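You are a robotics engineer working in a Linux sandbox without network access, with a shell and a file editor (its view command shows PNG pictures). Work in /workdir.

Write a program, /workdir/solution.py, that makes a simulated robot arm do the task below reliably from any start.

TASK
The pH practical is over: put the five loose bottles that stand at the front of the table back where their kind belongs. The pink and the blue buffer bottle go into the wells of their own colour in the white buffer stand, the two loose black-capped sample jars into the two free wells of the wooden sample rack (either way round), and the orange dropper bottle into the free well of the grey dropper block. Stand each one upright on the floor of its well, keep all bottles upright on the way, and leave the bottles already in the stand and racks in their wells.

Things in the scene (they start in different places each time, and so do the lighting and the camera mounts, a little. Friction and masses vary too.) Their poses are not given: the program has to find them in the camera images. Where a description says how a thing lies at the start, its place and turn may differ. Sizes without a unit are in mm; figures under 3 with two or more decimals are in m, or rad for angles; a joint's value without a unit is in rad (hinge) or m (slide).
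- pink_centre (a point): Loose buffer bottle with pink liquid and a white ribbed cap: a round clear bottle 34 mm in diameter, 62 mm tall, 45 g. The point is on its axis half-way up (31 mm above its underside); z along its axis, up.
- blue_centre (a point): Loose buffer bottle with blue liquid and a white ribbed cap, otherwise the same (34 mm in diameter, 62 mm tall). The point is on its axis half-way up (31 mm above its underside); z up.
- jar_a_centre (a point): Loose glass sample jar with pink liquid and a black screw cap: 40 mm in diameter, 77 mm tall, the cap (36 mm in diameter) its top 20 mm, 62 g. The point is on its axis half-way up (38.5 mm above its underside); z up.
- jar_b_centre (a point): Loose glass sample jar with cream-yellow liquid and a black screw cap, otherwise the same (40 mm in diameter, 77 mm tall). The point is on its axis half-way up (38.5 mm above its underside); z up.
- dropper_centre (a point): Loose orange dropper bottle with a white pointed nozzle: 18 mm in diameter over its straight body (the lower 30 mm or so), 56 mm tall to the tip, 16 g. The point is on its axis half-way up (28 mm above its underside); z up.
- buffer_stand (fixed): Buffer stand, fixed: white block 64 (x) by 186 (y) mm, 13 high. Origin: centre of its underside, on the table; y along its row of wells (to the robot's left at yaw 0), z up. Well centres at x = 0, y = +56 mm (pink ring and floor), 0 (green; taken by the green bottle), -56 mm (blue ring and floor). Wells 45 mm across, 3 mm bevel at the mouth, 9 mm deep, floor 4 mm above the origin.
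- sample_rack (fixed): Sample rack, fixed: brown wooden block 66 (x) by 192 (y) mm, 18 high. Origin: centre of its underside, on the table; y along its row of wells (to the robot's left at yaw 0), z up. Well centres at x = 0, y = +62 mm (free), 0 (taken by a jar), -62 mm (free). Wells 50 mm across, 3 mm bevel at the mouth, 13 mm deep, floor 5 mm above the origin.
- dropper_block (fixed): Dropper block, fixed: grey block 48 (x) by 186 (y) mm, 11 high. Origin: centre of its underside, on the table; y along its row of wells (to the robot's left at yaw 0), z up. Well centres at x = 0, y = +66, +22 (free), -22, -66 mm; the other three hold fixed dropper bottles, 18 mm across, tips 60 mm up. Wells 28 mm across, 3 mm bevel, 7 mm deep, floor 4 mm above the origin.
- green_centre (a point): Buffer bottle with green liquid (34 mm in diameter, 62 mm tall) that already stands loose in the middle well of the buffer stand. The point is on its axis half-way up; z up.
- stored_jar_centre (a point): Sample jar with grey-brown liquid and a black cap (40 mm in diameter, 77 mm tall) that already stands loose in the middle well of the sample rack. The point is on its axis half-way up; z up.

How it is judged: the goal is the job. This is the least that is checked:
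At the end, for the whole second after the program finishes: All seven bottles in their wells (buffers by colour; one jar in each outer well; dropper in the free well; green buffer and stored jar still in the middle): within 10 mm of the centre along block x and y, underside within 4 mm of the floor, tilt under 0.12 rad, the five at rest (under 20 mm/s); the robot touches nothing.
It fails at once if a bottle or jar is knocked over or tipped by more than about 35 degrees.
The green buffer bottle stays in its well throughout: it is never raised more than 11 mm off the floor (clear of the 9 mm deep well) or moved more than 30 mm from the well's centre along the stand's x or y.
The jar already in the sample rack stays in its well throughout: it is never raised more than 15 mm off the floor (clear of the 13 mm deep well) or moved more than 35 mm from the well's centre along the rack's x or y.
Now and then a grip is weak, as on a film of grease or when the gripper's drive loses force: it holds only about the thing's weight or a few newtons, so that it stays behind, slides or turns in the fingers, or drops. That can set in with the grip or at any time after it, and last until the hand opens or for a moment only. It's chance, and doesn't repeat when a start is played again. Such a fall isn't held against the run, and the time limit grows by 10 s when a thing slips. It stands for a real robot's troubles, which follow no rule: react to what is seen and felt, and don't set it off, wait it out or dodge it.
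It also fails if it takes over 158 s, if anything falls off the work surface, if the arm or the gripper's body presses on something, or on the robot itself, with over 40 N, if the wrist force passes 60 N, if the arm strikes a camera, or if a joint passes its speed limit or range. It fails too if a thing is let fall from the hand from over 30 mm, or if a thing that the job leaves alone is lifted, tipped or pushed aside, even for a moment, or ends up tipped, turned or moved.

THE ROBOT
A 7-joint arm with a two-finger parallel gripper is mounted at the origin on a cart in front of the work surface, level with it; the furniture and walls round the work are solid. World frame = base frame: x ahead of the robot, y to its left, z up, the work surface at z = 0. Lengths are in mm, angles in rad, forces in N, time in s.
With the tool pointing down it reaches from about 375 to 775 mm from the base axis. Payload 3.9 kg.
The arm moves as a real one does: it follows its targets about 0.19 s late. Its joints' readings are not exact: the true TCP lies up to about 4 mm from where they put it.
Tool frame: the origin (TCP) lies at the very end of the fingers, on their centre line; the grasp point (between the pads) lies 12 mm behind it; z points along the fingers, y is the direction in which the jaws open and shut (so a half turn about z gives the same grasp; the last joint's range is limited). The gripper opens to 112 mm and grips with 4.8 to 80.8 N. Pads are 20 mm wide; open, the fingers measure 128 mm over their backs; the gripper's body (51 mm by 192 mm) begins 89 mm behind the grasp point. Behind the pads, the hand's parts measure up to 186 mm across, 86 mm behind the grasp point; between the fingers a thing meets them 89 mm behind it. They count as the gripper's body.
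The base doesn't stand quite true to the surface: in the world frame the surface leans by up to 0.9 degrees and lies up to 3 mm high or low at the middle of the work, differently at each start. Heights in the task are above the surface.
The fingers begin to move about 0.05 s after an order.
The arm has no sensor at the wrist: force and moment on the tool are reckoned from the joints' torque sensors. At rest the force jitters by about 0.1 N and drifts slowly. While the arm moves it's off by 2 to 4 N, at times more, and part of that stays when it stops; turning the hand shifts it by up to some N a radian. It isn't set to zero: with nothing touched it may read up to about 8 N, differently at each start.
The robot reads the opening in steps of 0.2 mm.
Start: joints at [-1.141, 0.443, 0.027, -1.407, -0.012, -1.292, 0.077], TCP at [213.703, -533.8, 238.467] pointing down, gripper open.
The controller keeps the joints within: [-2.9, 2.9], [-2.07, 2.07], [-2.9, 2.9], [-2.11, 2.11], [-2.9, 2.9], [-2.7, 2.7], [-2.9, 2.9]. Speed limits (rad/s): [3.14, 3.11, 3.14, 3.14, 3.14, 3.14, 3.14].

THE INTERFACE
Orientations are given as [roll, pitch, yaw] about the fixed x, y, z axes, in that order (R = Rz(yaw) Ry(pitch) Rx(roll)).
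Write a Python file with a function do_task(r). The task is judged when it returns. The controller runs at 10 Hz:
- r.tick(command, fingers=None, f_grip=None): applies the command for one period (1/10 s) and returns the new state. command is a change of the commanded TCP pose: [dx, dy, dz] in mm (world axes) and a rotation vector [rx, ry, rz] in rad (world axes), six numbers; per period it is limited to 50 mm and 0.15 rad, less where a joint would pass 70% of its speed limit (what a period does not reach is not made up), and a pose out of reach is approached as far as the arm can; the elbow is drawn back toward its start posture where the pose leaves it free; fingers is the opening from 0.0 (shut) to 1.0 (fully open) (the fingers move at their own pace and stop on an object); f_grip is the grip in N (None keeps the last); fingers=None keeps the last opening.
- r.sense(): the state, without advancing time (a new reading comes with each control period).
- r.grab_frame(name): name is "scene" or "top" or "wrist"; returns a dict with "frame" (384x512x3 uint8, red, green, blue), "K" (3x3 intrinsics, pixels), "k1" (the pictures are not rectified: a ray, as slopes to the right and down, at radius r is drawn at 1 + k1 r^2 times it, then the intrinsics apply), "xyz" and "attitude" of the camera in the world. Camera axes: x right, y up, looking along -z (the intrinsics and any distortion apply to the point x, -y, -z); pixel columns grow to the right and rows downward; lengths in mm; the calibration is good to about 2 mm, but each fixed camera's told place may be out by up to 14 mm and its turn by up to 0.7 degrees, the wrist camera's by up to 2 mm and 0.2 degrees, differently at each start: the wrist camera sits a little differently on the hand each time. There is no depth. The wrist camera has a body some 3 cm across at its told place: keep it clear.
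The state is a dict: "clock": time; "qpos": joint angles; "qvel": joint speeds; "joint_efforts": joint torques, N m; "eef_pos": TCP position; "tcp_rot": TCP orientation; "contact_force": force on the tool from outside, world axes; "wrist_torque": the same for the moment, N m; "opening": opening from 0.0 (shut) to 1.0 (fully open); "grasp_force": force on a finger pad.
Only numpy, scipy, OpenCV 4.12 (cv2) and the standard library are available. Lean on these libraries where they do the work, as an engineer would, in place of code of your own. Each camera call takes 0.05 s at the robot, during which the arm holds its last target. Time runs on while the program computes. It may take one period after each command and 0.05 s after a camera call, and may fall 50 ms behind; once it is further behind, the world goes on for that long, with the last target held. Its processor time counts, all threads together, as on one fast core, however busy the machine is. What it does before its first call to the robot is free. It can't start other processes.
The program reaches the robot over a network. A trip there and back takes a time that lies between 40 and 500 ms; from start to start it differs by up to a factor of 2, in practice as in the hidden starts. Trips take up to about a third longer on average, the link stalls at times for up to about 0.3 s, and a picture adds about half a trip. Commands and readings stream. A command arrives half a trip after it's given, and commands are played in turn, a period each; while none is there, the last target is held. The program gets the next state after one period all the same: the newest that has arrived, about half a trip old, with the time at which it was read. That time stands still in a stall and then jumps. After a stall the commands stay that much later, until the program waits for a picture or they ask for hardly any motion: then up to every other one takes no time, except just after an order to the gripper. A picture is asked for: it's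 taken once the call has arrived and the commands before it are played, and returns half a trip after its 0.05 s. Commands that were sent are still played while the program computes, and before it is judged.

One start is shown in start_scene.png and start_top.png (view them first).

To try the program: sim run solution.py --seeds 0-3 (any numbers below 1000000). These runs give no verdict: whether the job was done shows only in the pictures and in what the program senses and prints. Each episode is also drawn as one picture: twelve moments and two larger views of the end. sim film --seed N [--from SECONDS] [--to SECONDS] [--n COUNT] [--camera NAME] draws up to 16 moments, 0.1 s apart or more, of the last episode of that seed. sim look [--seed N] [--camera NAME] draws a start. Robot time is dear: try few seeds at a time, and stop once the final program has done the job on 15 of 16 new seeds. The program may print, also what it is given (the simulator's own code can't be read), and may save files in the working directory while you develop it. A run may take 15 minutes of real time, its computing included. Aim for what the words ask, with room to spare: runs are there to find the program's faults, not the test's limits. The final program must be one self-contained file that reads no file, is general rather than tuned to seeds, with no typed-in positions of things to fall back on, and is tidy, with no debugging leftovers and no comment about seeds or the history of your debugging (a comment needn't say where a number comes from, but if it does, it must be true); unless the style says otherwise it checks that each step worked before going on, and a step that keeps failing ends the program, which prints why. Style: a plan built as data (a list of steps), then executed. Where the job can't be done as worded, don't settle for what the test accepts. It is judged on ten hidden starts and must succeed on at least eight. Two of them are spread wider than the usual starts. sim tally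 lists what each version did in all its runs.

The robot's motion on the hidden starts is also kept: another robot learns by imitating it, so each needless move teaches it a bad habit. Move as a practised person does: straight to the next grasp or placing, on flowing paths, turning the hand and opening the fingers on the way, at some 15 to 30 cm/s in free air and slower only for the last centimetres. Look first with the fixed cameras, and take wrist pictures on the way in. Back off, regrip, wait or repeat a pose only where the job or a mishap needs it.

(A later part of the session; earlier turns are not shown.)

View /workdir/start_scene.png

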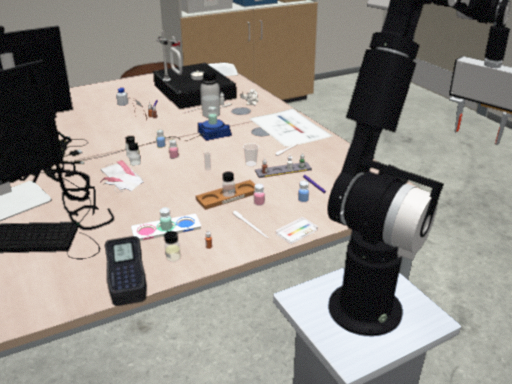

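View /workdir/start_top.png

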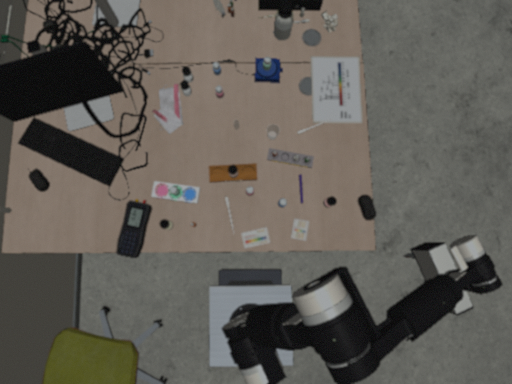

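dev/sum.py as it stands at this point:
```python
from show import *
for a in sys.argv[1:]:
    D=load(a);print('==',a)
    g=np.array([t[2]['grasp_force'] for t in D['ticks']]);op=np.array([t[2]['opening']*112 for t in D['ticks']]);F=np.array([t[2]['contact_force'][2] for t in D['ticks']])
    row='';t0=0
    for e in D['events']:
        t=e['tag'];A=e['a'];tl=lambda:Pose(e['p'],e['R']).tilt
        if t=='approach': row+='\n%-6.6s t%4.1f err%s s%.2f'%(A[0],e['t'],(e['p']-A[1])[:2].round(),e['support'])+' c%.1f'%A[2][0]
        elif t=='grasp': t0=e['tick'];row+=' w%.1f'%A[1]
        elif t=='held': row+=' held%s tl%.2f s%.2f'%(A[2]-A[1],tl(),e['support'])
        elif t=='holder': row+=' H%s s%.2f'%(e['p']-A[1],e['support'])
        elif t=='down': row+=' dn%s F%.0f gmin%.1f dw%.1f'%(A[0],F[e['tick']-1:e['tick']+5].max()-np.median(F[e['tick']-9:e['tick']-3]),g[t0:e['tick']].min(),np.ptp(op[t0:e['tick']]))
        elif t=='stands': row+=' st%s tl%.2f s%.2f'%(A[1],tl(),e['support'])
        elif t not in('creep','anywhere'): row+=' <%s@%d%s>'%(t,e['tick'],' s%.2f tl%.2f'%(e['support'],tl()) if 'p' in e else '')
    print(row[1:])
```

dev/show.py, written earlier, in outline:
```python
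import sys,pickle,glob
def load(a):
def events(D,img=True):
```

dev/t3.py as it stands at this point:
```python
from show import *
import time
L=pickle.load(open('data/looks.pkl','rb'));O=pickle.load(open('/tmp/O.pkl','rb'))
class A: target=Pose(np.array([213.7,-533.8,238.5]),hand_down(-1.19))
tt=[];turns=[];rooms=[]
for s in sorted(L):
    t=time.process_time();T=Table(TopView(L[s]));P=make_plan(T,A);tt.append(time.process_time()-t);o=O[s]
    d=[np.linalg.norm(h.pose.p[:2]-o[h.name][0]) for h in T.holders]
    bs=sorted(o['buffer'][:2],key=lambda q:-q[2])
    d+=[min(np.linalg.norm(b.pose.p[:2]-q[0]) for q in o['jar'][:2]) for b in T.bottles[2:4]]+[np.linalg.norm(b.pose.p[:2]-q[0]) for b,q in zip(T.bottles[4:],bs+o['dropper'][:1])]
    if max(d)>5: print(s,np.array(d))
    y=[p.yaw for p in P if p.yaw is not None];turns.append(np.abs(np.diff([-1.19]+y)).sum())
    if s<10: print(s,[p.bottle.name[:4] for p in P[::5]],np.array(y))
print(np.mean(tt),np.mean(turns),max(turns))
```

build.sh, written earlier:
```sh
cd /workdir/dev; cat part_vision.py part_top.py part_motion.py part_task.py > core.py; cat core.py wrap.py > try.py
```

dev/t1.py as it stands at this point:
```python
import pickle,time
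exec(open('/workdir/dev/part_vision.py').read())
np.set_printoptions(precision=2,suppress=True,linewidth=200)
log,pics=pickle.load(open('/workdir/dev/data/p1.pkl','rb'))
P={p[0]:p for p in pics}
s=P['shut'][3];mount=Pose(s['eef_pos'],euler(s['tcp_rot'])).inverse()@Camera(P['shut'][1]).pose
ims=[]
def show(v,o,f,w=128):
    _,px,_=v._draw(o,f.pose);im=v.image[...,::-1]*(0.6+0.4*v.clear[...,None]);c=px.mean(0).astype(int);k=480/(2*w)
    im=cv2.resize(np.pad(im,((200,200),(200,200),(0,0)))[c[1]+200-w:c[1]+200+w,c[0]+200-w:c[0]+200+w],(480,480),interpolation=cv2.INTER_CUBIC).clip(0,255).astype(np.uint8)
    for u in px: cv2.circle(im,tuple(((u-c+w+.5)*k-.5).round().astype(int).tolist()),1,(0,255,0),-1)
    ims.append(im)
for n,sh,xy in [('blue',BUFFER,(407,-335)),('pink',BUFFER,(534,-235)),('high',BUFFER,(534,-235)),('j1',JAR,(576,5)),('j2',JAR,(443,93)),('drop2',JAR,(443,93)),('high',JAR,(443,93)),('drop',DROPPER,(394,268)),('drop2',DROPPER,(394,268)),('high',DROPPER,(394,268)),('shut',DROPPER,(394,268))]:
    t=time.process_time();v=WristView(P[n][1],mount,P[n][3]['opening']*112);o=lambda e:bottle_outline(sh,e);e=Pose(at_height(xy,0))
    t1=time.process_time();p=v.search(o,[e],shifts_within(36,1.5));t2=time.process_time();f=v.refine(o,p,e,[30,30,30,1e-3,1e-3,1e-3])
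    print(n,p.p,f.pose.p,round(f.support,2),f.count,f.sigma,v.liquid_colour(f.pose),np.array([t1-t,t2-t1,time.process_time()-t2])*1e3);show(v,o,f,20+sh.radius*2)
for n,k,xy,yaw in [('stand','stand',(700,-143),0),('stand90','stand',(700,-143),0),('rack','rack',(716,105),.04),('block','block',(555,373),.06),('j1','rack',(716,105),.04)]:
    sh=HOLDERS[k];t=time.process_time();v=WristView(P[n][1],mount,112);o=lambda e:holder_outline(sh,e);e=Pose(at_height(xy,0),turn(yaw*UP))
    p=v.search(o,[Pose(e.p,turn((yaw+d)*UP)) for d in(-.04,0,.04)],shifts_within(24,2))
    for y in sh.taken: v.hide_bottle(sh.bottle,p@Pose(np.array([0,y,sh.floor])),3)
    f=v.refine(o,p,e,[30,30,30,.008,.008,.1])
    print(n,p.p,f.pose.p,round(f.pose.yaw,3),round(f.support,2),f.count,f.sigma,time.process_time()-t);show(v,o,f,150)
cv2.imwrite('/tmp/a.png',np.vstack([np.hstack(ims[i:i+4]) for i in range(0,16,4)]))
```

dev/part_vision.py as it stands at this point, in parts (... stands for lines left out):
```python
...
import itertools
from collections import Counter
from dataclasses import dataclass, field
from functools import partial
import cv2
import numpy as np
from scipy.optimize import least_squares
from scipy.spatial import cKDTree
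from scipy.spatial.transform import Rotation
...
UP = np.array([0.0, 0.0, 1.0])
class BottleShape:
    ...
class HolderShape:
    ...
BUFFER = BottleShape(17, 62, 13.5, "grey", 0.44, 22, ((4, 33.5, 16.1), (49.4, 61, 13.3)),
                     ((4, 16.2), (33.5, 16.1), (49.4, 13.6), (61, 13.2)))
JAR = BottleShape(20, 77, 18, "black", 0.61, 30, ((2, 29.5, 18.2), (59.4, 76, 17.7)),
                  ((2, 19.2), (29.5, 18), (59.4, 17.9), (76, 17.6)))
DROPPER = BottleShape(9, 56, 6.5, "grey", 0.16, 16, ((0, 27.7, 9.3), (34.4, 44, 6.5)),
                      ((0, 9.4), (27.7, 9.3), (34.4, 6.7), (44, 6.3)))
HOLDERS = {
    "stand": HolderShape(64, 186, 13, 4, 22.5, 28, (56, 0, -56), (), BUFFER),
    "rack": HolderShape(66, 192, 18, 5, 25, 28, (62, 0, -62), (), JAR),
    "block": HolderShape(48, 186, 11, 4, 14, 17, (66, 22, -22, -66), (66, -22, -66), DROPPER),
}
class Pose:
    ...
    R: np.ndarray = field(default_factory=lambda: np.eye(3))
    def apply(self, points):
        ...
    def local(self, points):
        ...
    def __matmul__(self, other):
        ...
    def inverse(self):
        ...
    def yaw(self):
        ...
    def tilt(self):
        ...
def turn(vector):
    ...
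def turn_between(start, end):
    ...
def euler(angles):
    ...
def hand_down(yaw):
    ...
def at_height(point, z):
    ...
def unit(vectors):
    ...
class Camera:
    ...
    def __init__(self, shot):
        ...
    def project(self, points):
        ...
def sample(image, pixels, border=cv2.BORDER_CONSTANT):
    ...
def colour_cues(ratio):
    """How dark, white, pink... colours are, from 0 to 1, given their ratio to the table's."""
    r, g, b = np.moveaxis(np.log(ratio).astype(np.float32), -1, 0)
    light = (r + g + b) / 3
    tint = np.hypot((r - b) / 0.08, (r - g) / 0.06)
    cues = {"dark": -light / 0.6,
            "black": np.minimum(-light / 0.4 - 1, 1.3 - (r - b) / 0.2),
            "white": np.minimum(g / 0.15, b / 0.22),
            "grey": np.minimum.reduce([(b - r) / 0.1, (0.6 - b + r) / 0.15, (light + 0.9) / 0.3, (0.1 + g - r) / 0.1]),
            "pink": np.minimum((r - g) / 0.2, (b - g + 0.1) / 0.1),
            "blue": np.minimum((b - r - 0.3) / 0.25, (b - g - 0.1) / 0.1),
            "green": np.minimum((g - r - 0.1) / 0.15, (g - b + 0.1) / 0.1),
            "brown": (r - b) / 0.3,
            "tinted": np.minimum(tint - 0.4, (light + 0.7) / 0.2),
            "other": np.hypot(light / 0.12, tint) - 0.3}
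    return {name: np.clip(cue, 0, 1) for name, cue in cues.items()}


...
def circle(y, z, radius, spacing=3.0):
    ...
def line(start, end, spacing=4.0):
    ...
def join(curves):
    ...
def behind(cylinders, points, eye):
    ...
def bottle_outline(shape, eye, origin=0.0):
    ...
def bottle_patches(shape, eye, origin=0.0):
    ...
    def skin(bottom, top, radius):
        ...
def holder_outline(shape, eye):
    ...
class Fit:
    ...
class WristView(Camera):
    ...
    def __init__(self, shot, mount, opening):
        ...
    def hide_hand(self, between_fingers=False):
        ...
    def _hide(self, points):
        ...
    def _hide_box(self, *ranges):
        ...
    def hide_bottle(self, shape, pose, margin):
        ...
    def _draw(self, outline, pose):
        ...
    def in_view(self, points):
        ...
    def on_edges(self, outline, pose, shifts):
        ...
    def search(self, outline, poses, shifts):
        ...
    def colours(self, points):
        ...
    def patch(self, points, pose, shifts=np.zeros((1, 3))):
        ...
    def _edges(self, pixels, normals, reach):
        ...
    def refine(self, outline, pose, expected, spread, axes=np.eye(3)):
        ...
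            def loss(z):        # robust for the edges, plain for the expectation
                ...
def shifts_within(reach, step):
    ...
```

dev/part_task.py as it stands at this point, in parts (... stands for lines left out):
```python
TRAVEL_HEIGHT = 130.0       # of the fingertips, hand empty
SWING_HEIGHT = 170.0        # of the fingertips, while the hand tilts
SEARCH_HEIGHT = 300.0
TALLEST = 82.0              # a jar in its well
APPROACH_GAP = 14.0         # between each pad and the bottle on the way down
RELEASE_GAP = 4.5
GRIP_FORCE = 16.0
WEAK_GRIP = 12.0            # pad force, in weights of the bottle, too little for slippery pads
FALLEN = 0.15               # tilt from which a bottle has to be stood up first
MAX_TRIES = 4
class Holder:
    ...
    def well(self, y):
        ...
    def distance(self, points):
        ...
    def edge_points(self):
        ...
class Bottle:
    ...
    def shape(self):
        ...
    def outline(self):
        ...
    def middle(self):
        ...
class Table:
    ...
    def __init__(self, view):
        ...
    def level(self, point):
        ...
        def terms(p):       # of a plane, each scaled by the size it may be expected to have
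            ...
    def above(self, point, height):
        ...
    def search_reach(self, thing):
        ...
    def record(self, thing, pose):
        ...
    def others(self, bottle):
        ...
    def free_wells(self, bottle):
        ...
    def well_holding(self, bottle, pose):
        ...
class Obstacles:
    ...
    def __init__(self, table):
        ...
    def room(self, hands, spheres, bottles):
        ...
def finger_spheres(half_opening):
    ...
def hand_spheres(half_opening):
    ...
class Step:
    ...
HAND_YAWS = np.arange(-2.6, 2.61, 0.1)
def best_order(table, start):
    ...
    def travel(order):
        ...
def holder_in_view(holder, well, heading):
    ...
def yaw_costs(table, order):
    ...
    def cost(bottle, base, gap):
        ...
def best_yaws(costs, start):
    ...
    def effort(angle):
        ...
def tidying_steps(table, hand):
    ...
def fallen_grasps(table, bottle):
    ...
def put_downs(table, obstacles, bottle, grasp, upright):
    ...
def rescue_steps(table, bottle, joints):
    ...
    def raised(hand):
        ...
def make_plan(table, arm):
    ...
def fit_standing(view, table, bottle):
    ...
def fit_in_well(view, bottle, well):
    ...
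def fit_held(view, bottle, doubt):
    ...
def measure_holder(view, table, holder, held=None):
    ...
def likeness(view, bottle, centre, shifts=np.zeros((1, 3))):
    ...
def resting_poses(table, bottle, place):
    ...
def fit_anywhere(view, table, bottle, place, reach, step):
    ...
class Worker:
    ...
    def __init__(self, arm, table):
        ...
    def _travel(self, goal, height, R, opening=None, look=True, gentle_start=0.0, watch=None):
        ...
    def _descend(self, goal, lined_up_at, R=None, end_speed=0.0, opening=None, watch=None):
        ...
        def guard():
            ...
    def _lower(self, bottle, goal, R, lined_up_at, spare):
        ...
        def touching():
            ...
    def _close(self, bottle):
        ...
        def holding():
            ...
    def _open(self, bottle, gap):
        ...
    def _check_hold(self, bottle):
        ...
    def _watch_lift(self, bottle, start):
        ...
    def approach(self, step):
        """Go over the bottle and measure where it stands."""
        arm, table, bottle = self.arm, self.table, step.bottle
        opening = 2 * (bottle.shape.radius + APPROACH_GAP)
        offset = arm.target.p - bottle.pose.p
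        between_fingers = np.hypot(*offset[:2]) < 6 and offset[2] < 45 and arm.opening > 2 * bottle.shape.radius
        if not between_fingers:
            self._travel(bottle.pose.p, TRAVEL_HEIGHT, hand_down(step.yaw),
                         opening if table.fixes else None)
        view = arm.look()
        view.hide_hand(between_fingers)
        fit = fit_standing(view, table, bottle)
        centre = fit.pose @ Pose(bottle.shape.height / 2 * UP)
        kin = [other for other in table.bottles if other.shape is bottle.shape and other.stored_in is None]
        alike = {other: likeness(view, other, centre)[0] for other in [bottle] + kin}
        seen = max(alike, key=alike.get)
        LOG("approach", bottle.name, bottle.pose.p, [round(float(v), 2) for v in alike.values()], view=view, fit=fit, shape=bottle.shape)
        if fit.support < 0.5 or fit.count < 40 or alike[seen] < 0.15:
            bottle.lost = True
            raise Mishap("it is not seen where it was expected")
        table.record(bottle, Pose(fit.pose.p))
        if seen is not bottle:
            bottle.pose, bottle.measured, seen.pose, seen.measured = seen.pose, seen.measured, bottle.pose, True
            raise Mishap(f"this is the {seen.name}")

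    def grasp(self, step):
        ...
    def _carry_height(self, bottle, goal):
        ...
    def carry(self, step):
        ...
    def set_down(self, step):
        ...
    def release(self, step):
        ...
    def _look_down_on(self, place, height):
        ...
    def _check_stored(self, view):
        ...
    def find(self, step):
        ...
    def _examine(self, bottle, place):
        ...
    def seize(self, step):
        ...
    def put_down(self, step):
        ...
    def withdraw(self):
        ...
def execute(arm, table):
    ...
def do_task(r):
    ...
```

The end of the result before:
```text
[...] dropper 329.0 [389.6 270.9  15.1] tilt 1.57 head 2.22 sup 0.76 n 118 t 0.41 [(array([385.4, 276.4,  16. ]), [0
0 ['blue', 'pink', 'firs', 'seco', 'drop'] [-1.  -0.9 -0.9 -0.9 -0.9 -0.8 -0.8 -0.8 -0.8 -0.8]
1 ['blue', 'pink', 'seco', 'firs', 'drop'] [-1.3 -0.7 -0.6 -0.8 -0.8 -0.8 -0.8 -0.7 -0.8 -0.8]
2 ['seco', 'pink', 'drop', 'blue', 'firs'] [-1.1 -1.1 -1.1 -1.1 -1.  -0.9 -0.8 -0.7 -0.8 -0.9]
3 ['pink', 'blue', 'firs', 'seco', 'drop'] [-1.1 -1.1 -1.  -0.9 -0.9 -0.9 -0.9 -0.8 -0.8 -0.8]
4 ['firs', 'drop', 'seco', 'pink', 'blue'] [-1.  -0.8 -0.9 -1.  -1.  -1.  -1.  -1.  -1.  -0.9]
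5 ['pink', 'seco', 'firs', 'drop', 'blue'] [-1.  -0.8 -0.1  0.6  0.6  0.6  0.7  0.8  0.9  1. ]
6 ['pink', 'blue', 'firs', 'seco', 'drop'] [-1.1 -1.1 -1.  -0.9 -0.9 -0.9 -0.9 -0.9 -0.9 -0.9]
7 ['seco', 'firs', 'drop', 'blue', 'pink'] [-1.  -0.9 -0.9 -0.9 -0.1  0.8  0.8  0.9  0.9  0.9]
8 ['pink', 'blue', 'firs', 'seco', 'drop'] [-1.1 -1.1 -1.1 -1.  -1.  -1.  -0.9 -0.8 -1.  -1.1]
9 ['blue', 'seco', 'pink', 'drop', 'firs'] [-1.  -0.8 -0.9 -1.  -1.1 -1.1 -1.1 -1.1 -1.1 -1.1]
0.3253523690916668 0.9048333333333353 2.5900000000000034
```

```bash
cd /workdir; cat > dev/go.sh <<'E'
cd /workdir; sim run ${2:-dev/try.py} --seeds $1 > /tmp/out.txt 2>&1
cd dev; grep -v -e drawn -e printed /tmp/out.txt | while IFS= read -r l; do case "$l" in *data/run_*) python3 sum.py $l;; *) echo "$l" | sed 's/peaks (.*): //';; esac; done
E
sh dev/go.sh 5,9,110,99
```

```text
seed 5: ran (37.13 s, 0.38 s of it while the program computed)
  {'wrist_N': 10.14, 'joint_speed': 0.32}
    All bottles stand in their wells.
== /workdir/dev/data/run_1799220151860332.pkl
pink b t 2.1 err[10. -2.] s0.91 c0.7 w34.1 held[-0.6 -1.5  0.8] tl0.02 s0.88 H[ 1.8  0.7 -4.2] s0.96 dn[ 0.1 -0.9  0.3] F6 gmin16.0 dw0.0 st[-0.  -0.7 -0.7] tl0.02 s0.91
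second t 8.7 err[-1.  1.] s0.87 c0.7 w38.6 held[ 0.2 -1.  -0.9] tl0.01 s0.89 H[-11.5  10.1   3.9] s0.84 dn[ 0.1 -0.6  0.8] F13 gmin16.0 dw0.0 st[ 0.3 -0.4  1.5] tl0.01 s0.88
first  t15.9 err[0. 3.] s0.88 c0.6 w37.6 held[-0.3 -1.9 -0.3] tl0.01 s0.86 H[ 1.  -0.3  0.5] s0.69 dn[ 0.4 -0.5  0.9] F7 gmin15.9 dw0.0 st[ 0.3 -0.3  0.6] tl0.01 s0.80
droppe t22.6 err[-2.  4.] s0.97 c0.5 w17.5 held[ 0.2 -1.6  0.1] tl0.01 s0.96 H[ 4.3 -1.1 -0.9] s0.92 dn[ 0.3 -0.4  0.9] F11 gmin16.0 dw0.0 st[ 0.3 -0.2  0.7] tl0.02 s0.95
blue b t29.2 err[-1. -2.] s0.87 c0.4 w34.1 held[ 0.1 -1.5  0.1] tl0.00 s0.92 H[-3.4  4.5  0.2] s0.97 dn[ 0.1 -0.5  0. ] F8 gmin16.0 dw0.0 st[ 0.2 -0.2  1. ] tl0.01 s0.89
seed 9: ran (38.65 s, 0.38 s of it while the program computed)
  {'wrist_N': 12.64, 'joint_speed': 0.3}
    All bottles stand in their wells.
== /workdir/dev/data/run_1799220153620032.pkl
blue b t 2.0 err[-7. -4.] s0.93 c0.4 w34.1 held[ 0.3 -0.8 -1.8] tl0.01 s0.88 H[ 1.6  3.6 -0.5] s0.99 dn[ 0.2 -1.6  2.1] F10 gmin16.0 dw0.0 st[ 0.  -1.4  1.3] tl0.01 s0.86
second t 9.0 err[-3. -2.] s0.84 c0.6 w38.1 held[ 1.7 -1.1 -3.3] tl0.01 s0.79 H[-3.6  2.7 -0.8] s0.90 dn[ 0.7 -0.7  0.7] F8 gmin16.0 dw0.0 st[ 0.9 -0.7  1.2] tl0.01 s0.83
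pink b t16.7 err[-5. -3.] s0.92 c0.6 w34.1 held[-0.4 -0.6 -0.5] tl0.01 s0.89 H[ 0.9 -1.4  1.1] s0.95 dn[ 0.2 -0.4 -0.5] F13 gmin16.0 dw0.0 st[ 0.2 -0.4 -0.1] tl0.01 s0.89
droppe t25.0 err[9. 2.] s0.94 c0.6 w17.5 held[ 0.4 -1.   0.1] tl0.00 s0.95 H[-0.   2.  -0.6] s1.00 dn[ 0.3 -0.4 -0.5] F12 gmin16.0 dw0.0 st[ 0.2 -0.6  0.1] tl0.01 s0.97
first  t31.4 err[-3.  0.] s0.95 c0.6 w38.6 held[ 1.4 -0.6 -1.8] tl0.01 s0.93 H[ 0.2 -0.7 -1.1] s0.82 dn[ 0.2 -0.1  1.9] F8 gmin16.0 dw0.0 st[0.3 0.  1.5] tl0.01 s0.84
seed 110: ran (37.34 s, 0.53 s of it while the program computed)
  {'wrist_N': 17.01, 'joint_speed': 0.22}
    All bottles stand in their wells.
== /workdir/dev/data/run_1799220151226377.pkl
second t 2.1 err[27.  5.] s0.75 c0.8 w38.4 held[ 0.9 -1.4 -0.4] tl0.01 s0.69 H[1.7 1.4 3.7] s0.95 dn[ 0.4 -0.7  0.5] F8 gmin16.0 dw0.0 st[ 1.1 -0.4  0.3] tl0.02 s0.76
droppe t 9.4 err[ 5. -2.] s0.97 c0.6 w17.5 held[-0.2 -2.   0.8] tl0.01 s0.84 H[-3.4  1.4  1.2] s0.90 dn[ 0.7 -0.7 -0.1] F14 gmin16.0 dw0.0 st[ 0.6 -0.7 -0.1] tl0.01 s0.96
first  t16.4 err[-3.  2.] s0.88 c0.7 w38.4 held[-0.7 -1.9  0.7] tl0.02 s0.82 H[ 1.5 -0.2  0.5] s0.92 dn[ 0.6 -0.5  2. ] F12 gmin16.0 dw0.0 st[ 0.1 -0.   0.4] tl0.02 s0.83
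pink b t23.1 err[ 1. -3.] s0.86 c0.7 w34.1 held[-0.4 -2.1  0.3] tl0.02 s0.87 H[ 3.3 -2.8 -1.3] s0.91 dn[ 0.2 -0.4  1.1] F17 gmin15.9 dw0.0 st[ 0.1 -0.1 -0.2] tl0.01 s0.91
blue b t30.3 err[-2. -2.] s0.92 c0.7 w34.1 held[-0.3 -2.1  0.8] tl0.01 s0.90 H[-1.3  0.4  0.1] s0.92 dn[ 0.4 -0.4  0.2] F12 gmin16.0 dw0.0 st[ 0.4 -0.3  0.4] tl0.01 s0.88
seed 99: ran (41.53 s, 0.38 s of it while the program computed)
  {'wrist_N': 17.81, 'joint_speed': 0.24}
    All bottles stand in their wells.
== /workdir/dev/data/run_1799220155095245.pkl
blue b t 2.2 err[ 9. -5.] s0.94 c0.2 w34.1 held[ 0.3 -0.8  0.3] tl0.01 s0.95 H[-8.6  2.4 -1.4] s0.97 dn[-0.  -0.5  1. ] F17 gmin16.0 dw0.0 st[-0.2 -0.7  0.8] tl0.01 s0.91
pink b t 9.7 err[-3.  1.] s0.94 c0.6 w34.1 held[ 0.  -0.7 -0.7] tl0.01 s0.89 H[0.6 0.3 0.3] s0.95 dn[ 0.3 -0.6 -0. ] F15 gmin16.0 dw0.0 st[ 0.3 -0.7 -0.2] tl0.01 s0.93
second t17.0 err[ 1. -2.] s0.78 c0.6 w38.6 held[ 1.1  0.  -1.3] tl0.03 s0.89 H[-4.6  1.4 -1.3] s0.79 dn[0.4 0.3 2.5] F13 gmin16.0 dw0.0 st[-0.3  0.3  1.5] tl0.02 s0.84
droppe t23.9 err[0. 4.] s0.98 c0.5 w17.5 held[ 0.3 -1.   0.4] tl0.01 s0.95 H[10.1 -1.2  1.3] s0.94 dn[ 0.5 -0.5  1.6] F17 gmin16.0 dw0.0 st[ 0.1 -0.7  0.5] tl0.01 s0.95
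first  t32.1 err[ 1. -5.] s0.86 c0.8 w38.4 held[ 0.4 -0.9 -1.4] tl0.00 s0.92 H[ 1.2 -0.4  0.3] s0.90 dn[ 0.7 -0.4  1.7] F9 gmin16.0 dw0.0 st[ 0.6 -0.7  1.4] tl0.01 s0.86
4 run
```

```bash
cd /workdir/dev; cat > t4.py <<'E'
from show import *
np.set_printoptions(precision=2,floatmode='fixed')
rows=[]
for f in sorted(glob.glob('data/run_*'))[1:]:
    D=load(f);s=D['s0'];mount=Pose(s['eef_pos'],euler(s['tcp_rot'])).inverse()@Camera(D['shots'][0][1]).pose
    for e in D['events']:
        if e['tag']=='approach':
            sh=D['shots'][e['shot']];v=WristView(sh[1],mount,sh[2]['opening']*112);P=Pose(e['p']);S=SH[e['shape']]
            b,c,h=[np.log((np.median(sample(v.smooth,v.project(P.apply(p))[None])[0],0)+1)/v.table_colour) for p in bottle_patches(S,P.local(v.pose.p))]
            g=np.log(np.median(v.image[340:380,150:360],(0,1))/v.table_colour)
            F=lambda x:np.array([x.mean(),x[2]-x[0],x[0]-x[1],x[2]-x[1]])
            nm=e['a'][0][:4];B=Bottle(nm,dict(pink='pink',blue='blue',drop='brown').get(nm,'tinted'),Holder('',[h for h in HOLDERS.values() if h.bottle is S][0],P),(),P)
            C=P@Pose(S.height/2*UP);l=likeness(v,B,C)[0];B.colour=dict(pink='blue',blue='pink').get(nm,B.colour)
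            rows.append((nm if S is not JAR else 'jar',F(b),F(c),F(g),round(l,2),round(likeness(v,B,C)[0],2)))
print('light b-r r-g b-g: body cap gripper')
for r in sorted(rows,key=lambda r:r[0]):
    if len(sys.argv)<2 or r[4]<.45: print(*r)
E
python3 t4.py
```

```text
light b-r r-g b-g: body cap gripper
blue [-0.48  0.27 -0.15  0.12] [ 0.21  0.19 -0.11  0.08] [-0.57  0.20 -0.12  0.08] 0.77 -0.01
blue [-0.70  0.47 -0.22  0.26] [ 0.20  0.21 -0.12  0.09] [-0.68  0.21 -0.11  0.10] 0.84 -0.0
blue [-0.07  0.51 -0.27  0.24] [ 0.07  0.19 -0.11  0.08] [-0.16  0.20 -0.11  0.09] 0.77 -0.0
blue [-0.33  0.14 -0.06  0.08] [ 0.19  0.19 -0.11  0.08] [-0.58  0.11 -0.08  0.03] 0.39 0.0
blue [-0.40  0.45 -0.30  0.15] [ 0.14  0.18 -0.11  0.07] [-0.62  0.20 -0.11  0.09] 0.71 -0.01
blue [-0.81  0.18 -0.11  0.07] [ 0.17  0.18 -0.11  0.07] [-0.85  0.00 -0.02 -0.02] 0.4 -0.01
blue [-0.35  0.16 -0.06  0.10] [ 0.19  0.19 -0.11  0.08] [-0.59  0.10 -0.08  0.03] 0.38 0.0
blue [-0.38  0.08 -0.05  0.03] [ 0.21  0.14 -0.10  0.04] [-0.67 -0.06 -0.01 -0.07] 0.18 -0.01
drop [-0.69 -0.61  0.35 -0.26] [-0.31  0.15 -0.07  0.08] [-0.59  0.20 -0.12  0.08] 0.79 0.79
drop [-0.71 -0.54  0.28 -0.26] [-0.30  0.14 -0.06  0.08] [-0.71  0.20 -0.11  0.10] 0.76 0.76
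drop [-0.33 -0.25  0.17 -0.08] [ 0.05  0.13 -0.08  0.05] [-0.24  0.18 -0.11  0.08] 0.56 0.56
drop [-0.54 -0.29  0.11 -0.18] [-0.13  0.02 -0.01  0.01] [-0.64  0.08 -0.06  0.02] 0.59 0.59
drop [-0.57 -0.05  0.03 -0.02] [-0.07  0.13 -0.10  0.03] [-0.65  0.20 -0.11  0.09] 0.6 0.6
drop [-0.70 -0.32  0.10 -0.22] [-0.31 -0.09  0.03 -0.06] [-0.83  0.00 -0.03 -0.03] 0.45 0.45
drop [-0.53 -0.29  0.13 -0.16] [-0.13  0.03 -0.02  0.01] [-0.64  0.08 -0.06  0.02] 0.6 0.6
drop [-0.55 -0.35  0.07 -0.28] [-0.17 -0.06 -0.00 -0.07] [-0.68 -0.05 -0.01 -0.07] 0.46 0.46
jar [-0.22  0.03  0.02  0.05] [-1.75  0.18 -0.06  0.11] [-0.60  0.20 -0.12  0.08] 0.68 0.68
jar [-0.18  0.05 -0.04  0.01] [-1.82  0.24 -0.15  0.09] [-0.59  0.20 -0.11  0.09] 0.8 0.8
jar [-0.12 -0.02 -0.04 -0.06] [-1.90  0.19 -0.07  0.12] [-0.72  0.01 -0.03 -0.02] 0.66 0.66
jar [-0.24  0.03  0.04  0.06] [-1.76  0.20 -0.11  0.10] [-0.70  0.20 -0.11  0.10] 0.66 0.66
jar [-0.15  0.05 -0.07 -0.02] [-1.86  0.24 -0.10  0.14] [-0.70  0.20 -0.11  0.09] 0.83 0.83
jar [-0.03  0.03 -0.06 -0.03] [-1.26  0.06 -0.03  0.03] [-0.24  0.18 -0.11  0.07] 0.77 0.77
jar [-0.12  0.06  0.01  0.07] [-1.26  0.07 -0.02  0.05] [-0.20  0.20 -0.11  0.09] 0.58 0.58
jar [-0.10 -0.02 -0.04 -0.06] [-1.07 -0.01 -0.01 -0.02] [-0.57  0.09 -0.07  0.03] 0.66 0.66
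jar [-0.15  0.02  0.02  0.05] [-1.08  0.01  0.01  0.02] [-0.63  0.10 -0.06  0.03] 0.63 0.63
jar [-0.10  0.07 -0.06  0.01] [-1.84  0.24 -0.14  0.11] [-0.63  0.20 -0.12  0.08] 0.79 0.79
jar [-0.15  0.07 -0.01  0.06] [-1.74  0.21 -0.08  0.12] [-0.63  0.19 -0.11  0.08] 0.67 0.67
jar [-0.16 -0.02 -0.04 -0.06] [-1.90  0.19 -0.09  0.10] [-0.84  0.01 -0.04 -0.03] 0.68 0.68
jar [-0.24 -0.01  0.02  0.00] [-1.82  0.18 -0.10  0.08] [-0.83  0.02 -0.03 -0.01] 0.58 0.58
jar [-0.12 -0.00 -0.04 -0.04] [-1.06  0.01 -0.01  0.00] [-0.57  0.09 -0.07  0.03] 0.62 0.62
jar [-0.17  0.02  0.02  0.04] [-1.07  0.02  0.00  0.02] [-0.63  0.10 -0.06  0.03] 0.6 0.6
jar [-0.11 -0.03 -0.03 -0.06] [-1.35  0.04 -0.03  0.01] [-0.72 -0.07  0.00 -0.07] 0.61 0.61
jar [-0.22 -0.10  0.06 -0.04] [-1.33  0.02  0.00  0.02] [-0.71 -0.06  0.00 -0.06] 0.76 0.76
pink [-0.39  0.10 -0.01  0.09] [ 0.10  0.20 -0.12  0.08] [-0.59  0.20 -0.11  0.10] 0.79 0.0
pink [-0.49 -0.10  0.11  0.02] [ 0.21  0.19 -0.12  0.07] [-0.69  0.01 -0.04 -0.02] 0.65 0.0
pink [-0.57  0.03  0.09  0.12] [ 0.19  0.20 -0.12  0.08] [-0.70  0.20 -0.10  0.10] 0.78 0.0
pink [-0.17 -0.07  0.26  0.19] [ 0.20  0.19 -0.10  0.08] [-0.22  0.19 -0.11  0.08] 0.7 0.0
pink [-0.34 -0.00  0.03  0.03] [-0.04  0.10 -0.06  0.04] [-0.62  0.10 -0.08  0.02] 0.65 0.0
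pink [-0.31 -0.03  0.05  0.03] [ 0.19  0.17 -0.10  0.07] [-0.63  0.08 -0.07  0.02] 0.67 0.0
pink [-0.30 -0.01  0.13  0.12] [ 0.21  0.21 -0.12  0.09] [-0.64  0.20 -0.11  0.09] 0.74 0.0
pink [-0.47 -0.09  0.11  0.02] [ 0.20  0.16 -0.10  0.06] [-0.70  0.01 -0.03 -0.02] 0.69 0.0
pink [-0.34 -0.01  0.04  0.03] [ 0.14  0.13 -0.08  0.05] [-0.60  0.10 -0.07  0.04] 0.63 0.0
pink [-0.52 -0.18  0.18 -0.01] [ 0.17  0.18 -0.10  0.07] [-0.72 -0.06  0.00 -0.06] 0.63 0.0
```

```bash
cd /workdir/dev; python3 - <<'E'
def edit(f,*pairs):
    s=open(f).read()
    for a,b in pairs:
        assert s.count(a)==1,a
        s=s.replace(a,b)
    open(f,'w').write(s)
edit('part_vision.py',('np.minimum((b - r - 0.3) / 0.25, (b - g - 0.1) / 0.1)','np.minimum((b - r - 0.22) / 0.15, (b - g - 0.08) / 0.08)'))
edit('part_task.py',("        seen = max(alike, key=alike.get)\n","        seen = max(alike, key=lambda other: alike[other] + 0.15 * (other is bottle))\n"),
("if fit.support < 0.5 or fit.count < 40 or alike[seen] < 0.15:","if fit.count < 40 or fit.support < (0.5 if alike[seen] > 0.2 else 0.75):"))
E
cat > ed.py <<'E'
def edit(f,*pairs):
    s=open(f).read()
    for a,b in pairs:
        assert s.count(a)==1,a
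        s=s.replace(a,b)
    open(f,'w').write(s)
E
sh build.sh; python3 t4.py 1; OMP_NUM_THREADS=1 python3 t3.py | tail -n +11
cat > inject.py <<'E'

# ---- fault injection (development only)
_W=Worker
class Worker(_W):
    seen=[];fault=None
    def grasp(s,step):
        b=step.bottle;arm=s.arm;s.fault=None
        if b not in s.seen: s.seen.append(b);s.fault=FAULTS[len(s.seen)-1];print('  inject',b.name,s.fault)
        k=s.fault[0] if s.fault else None
        if k in('tilt','slide'):
            R=arm.target.R;base=b.pose.p;tilt,up=(s.fault[1],0) if k=='tilt' else (0,s.fault[1])
            arm.move([arm.target.p],R=turn(tilt*R[:,1])@R)
            s._descend(base+(b.shape.grip_height+up)*UP,base[2]+b.shape.height+25,opening=2*b.shape.radius+28);arm.arrive()
            arm.step(opening=0,grip=GRIP_FORCE);arm.wait_until(lambda:arm.pad_force>1);arm.move([arm.target.p+35*UP]);arm.move([arm.target.p],R=R)
            b.in_hand=Pose(base+b.shape.grip_height*UP,R).inverse()@b.pose
            return
        _W.grasp(s,step)
        if k=='tip':
            p=b.pose.p;R=arm.target.R;a=s.fault[1]+np.arctan2(p[1],p[0]);ax=np.array([-np.sin(a),np.cos(a),0]);y=a if np.cos(a-arm.target.yaw)>0 else a-np.pi*np.sign(a)
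            arm.move([p+130*UP],R=hand_down(y));arm.move([p+(b.shape.grip_height+12)*UP],R=turn(.72*ax)@hand_down(y));arm.wait_until(lambda:False,6)
            arm.step(opening=80);arm.wait_until(lambda:False,6);arm.move([p+140*UP]);arm.move([p+150*UP],R=R);b.in_hand=None;b.lost=True
            raise Mishap('tipped')
    def _inject(s,kind,fn,step):
        if not(s.fault and s.fault[0]==kind): return fn(s,step)
        n=[0];real=s.arm.robot.tick;at=s.fault[1];s.fault=None
        def tick(c,fingers=None,f_grip=None):
            n[0]+=1
            if n[0]==at: fingers=(2*step.bottle.shape.radius+2)/112
            if n[0]==at+2: fingers=0.
            return real(c,fingers=fingers,f_grip=f_grip)
        s.arm.robot.tick=tick
        try: fn(s,step)
        finally: s.arm.robot.tick=real
    def carry(s,step): s._inject('drop',_W.carry,step)
    def set_down(s,step): s._inject('late',_W.set_down,step)
E
cat > inj.sh <<'E'
cd /workdir/dev; sh build.sh; (cat core.py; echo "FAULTS=$2"; cat inject.py wrap.py) > faulty.py; sh go.sh $1 dev/faulty.py
E
sh inj.sh 1 "[('tilt',.25),('slide',30),('tilt',-.2),('slide',12),('tilt',.3)]"; python3 show.py -1 >/dev/null; cp /tmp/a.png /tmp/b.png;  sh inj.sh 2 "[('tip',1.57),None,('tip',-1.2),('tip',3.14),None]";python3 show.py -1 >/dev/null
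```

View /tmp/b.png

```text
light b-r r-g b-g: body cap gripper
blue [-0.38  0.08 -0.05  0.03] [ 0.21  0.14 -0.10  0.04] [-0.67 -0.06 -0.01 -0.07] 0.38 -0.01
0.3607164552416667 0.9090000000000019 2.5900000000000034
seed 1: ran (50.55 s, 0.74 s of it while the program computed)
  {'wrist_N': 31.74, 'joint_speed': 0.53}
      inject blue bottle ('tilt', 0.25)
      inject pink bottle ('slide', 30)
      inject second jar ('tilt', -0.2)
      inject first jar ('slide', 12)
      inject dropper ('tilt', 0.3)
    grasp (dropper): the arm does not reach its target
    All bottles stand in their wells.
== /workdir/dev/data/run_1799220309015991.pkl
blue b t 3.0 err[ 15. -15.] s0.91 c0.8 held[-9.6 -2.4  5.5] tl0.29 s0.77 H[-1.2  2.6 -0.8] s0.96 dn[-0.8 -0.7 -3.8] F1 gmin0.0 dw77.9 st[-0.9 -0.2  0.4] tl0.03 s0.87
pink b t12.1 err[-3.  2.] s0.94 c0.8 held[-0.  -2.9 29.1] tl0.01 s0.96 H[1.3 0.4 0.1] s0.94 dn[ 0.3 -0.3 -0.8] F8 gmin0.0 dw78.1 st[ 0.3 -0.3 -0.9] tl0.02 s0.85
second t19.3 err[-1.  3.] s0.78 c0.5 held[-3.8 -2.2 20.3] tl0.07 s0.76 H[ 6.6 -1.1 -0.8] s0.98 dn[ 0.1 -0.4 -4. ] F-0 gmin0.0 dw78.1 st[-1.7 -3.6  0.1] tl0.02 s0.58
first  t28.3 err[ 1. -1.] s0.73 c0.7 held[-1.4 -2.   0.3] tl0.01 s0.62 H[-1.5 -0.1 -0.5] s1.00 dn[ 1.7  0.8 11.3] F32 gmin0.0 dw78.1 st[1.5 2.1 0.9] tl0.01 s0.85
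droppe t35.8 err[-3. -6.] s0.91 c0.7
droppe t41.4 err[3. 0.] s0.84 c0.7 w17.8 held[ 0.6 -3.4 -0.9] tl0.26 s0.75 H[2.6 1.9 1.7] s1.00 dn[ 2.5 -1.4  0.3] F13 gmin16.0 dw0.0 st[ 2.1 -1.3  0.4] tl0.01 s0.85
1 run
seed 2: ran (117.54 s, 4.03 s of it while the program computed)
  {'wrist_N': 42.22, 'joint_speed': 0.67}
      inject second jar ('tip', 1.57)
    grasp (second jar): tipped
      inject pink bottle None
      inject dropper ('tip', -1.2)
    grasp (dropper): tipped
      inject blue bottle ('tip', 3.14)
    grasp (blue bottle): tipped
      inject first jar None
    All bottles stand in their wells.
== /workdir/dev/data/run_1799220423854958.pkl
second t 1.9 err[-6.  2.] s0.89 c0.7 w38.6 <far@109 s0.71 tl1.58> <near@122 s0.63 tl1.57> w38.8 dn[ 0.3 -0.2 -3.8] F6 gmin16.0 dw0.0 <near@275 s0.92 tl0.02>
second t30.6 err[ 0. -1.] s0.85 c0.5 w37.6 held[-0.3 -1.1 -3. ] tl0.02 s0.84 H[-4.1  0.1  0.8] s0.90 dn[ 0.5 -0.7  2.8] F10 gmin16.0 dw0.0 st[0.2 0.  1.2] tl0.03 s0.84
pink b t39.4 err[-6. -4.] s0.93 c0.8 w34.1 held[ 0.7 -1.1 -3.1] tl0.01 s0.84 H[ 4.1  0.9 -2.1] s0.88 dn[ 0.4 -0.5  1.9] F26 gmin16.0 dw0.0 st[0.5 0.1 1.2] tl0.01 s0.84
droppe t47.0 err[2. 0.] s0.94 c0.7 w17.8 <stored@505 s0.89 tl0.00> <far@505 s0.82 tl1.57> <near@518 s0.72 tl1.58> w17.8 dn[ 0.1  0.  -0.5] F41 gmin16.0 dw0.0 <near@602 s0.72 tl1.58> w17.8 dn[ 0.1 -3.1 -1.1] F5 gmin16.0 dw0.0 <near@728 s0.87 tl0.00>
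droppe t80.3 err[-1. -1.] s0.90 c0.8 w17.8 held[-0.7 -1.9  0.5] tl0.02 s0.98 H[-6.5  0.8  2.1] s0.93 dn[-0.9 -0.8 -1.2] F13 gmin16.0 dw0.0 st[-0.5 -0.6  0. ] tl0.01 s0.95
blue b t88.1 err[-2. -4.] s0.95 c0.9 w34.1 <stored@914 s0.94 tl0.00> <far@914 s0.90 tl0.01> <near@927 s0.93 tl0.00>
blue b t101.5 err[0. 0.] s0.93 c0.8 w34.1 held[-0.2 -1.4 -0.9] tl0.01 s0.86 H[-3.5  0.1 -0.4] s0.96 dn[ 0.1 -0.   0. ] F13 gmin16.0 dw0.0 st[ 0.1 -0.  -0.2] tl0.00 s0.83
first  t109.7 err[-9. -5.] s0.87 c0.7 w38.4 held[ 0.4 -1.1 -0.4] tl0.00 s0.84 H[-2.6  0.4 -1.1] s0.78 dn[0.4 0.4 2.4] F15 gmin16.0 dw0.0 st[0.2 0.2 1.5] tl0.00 s0.78
1 run
```

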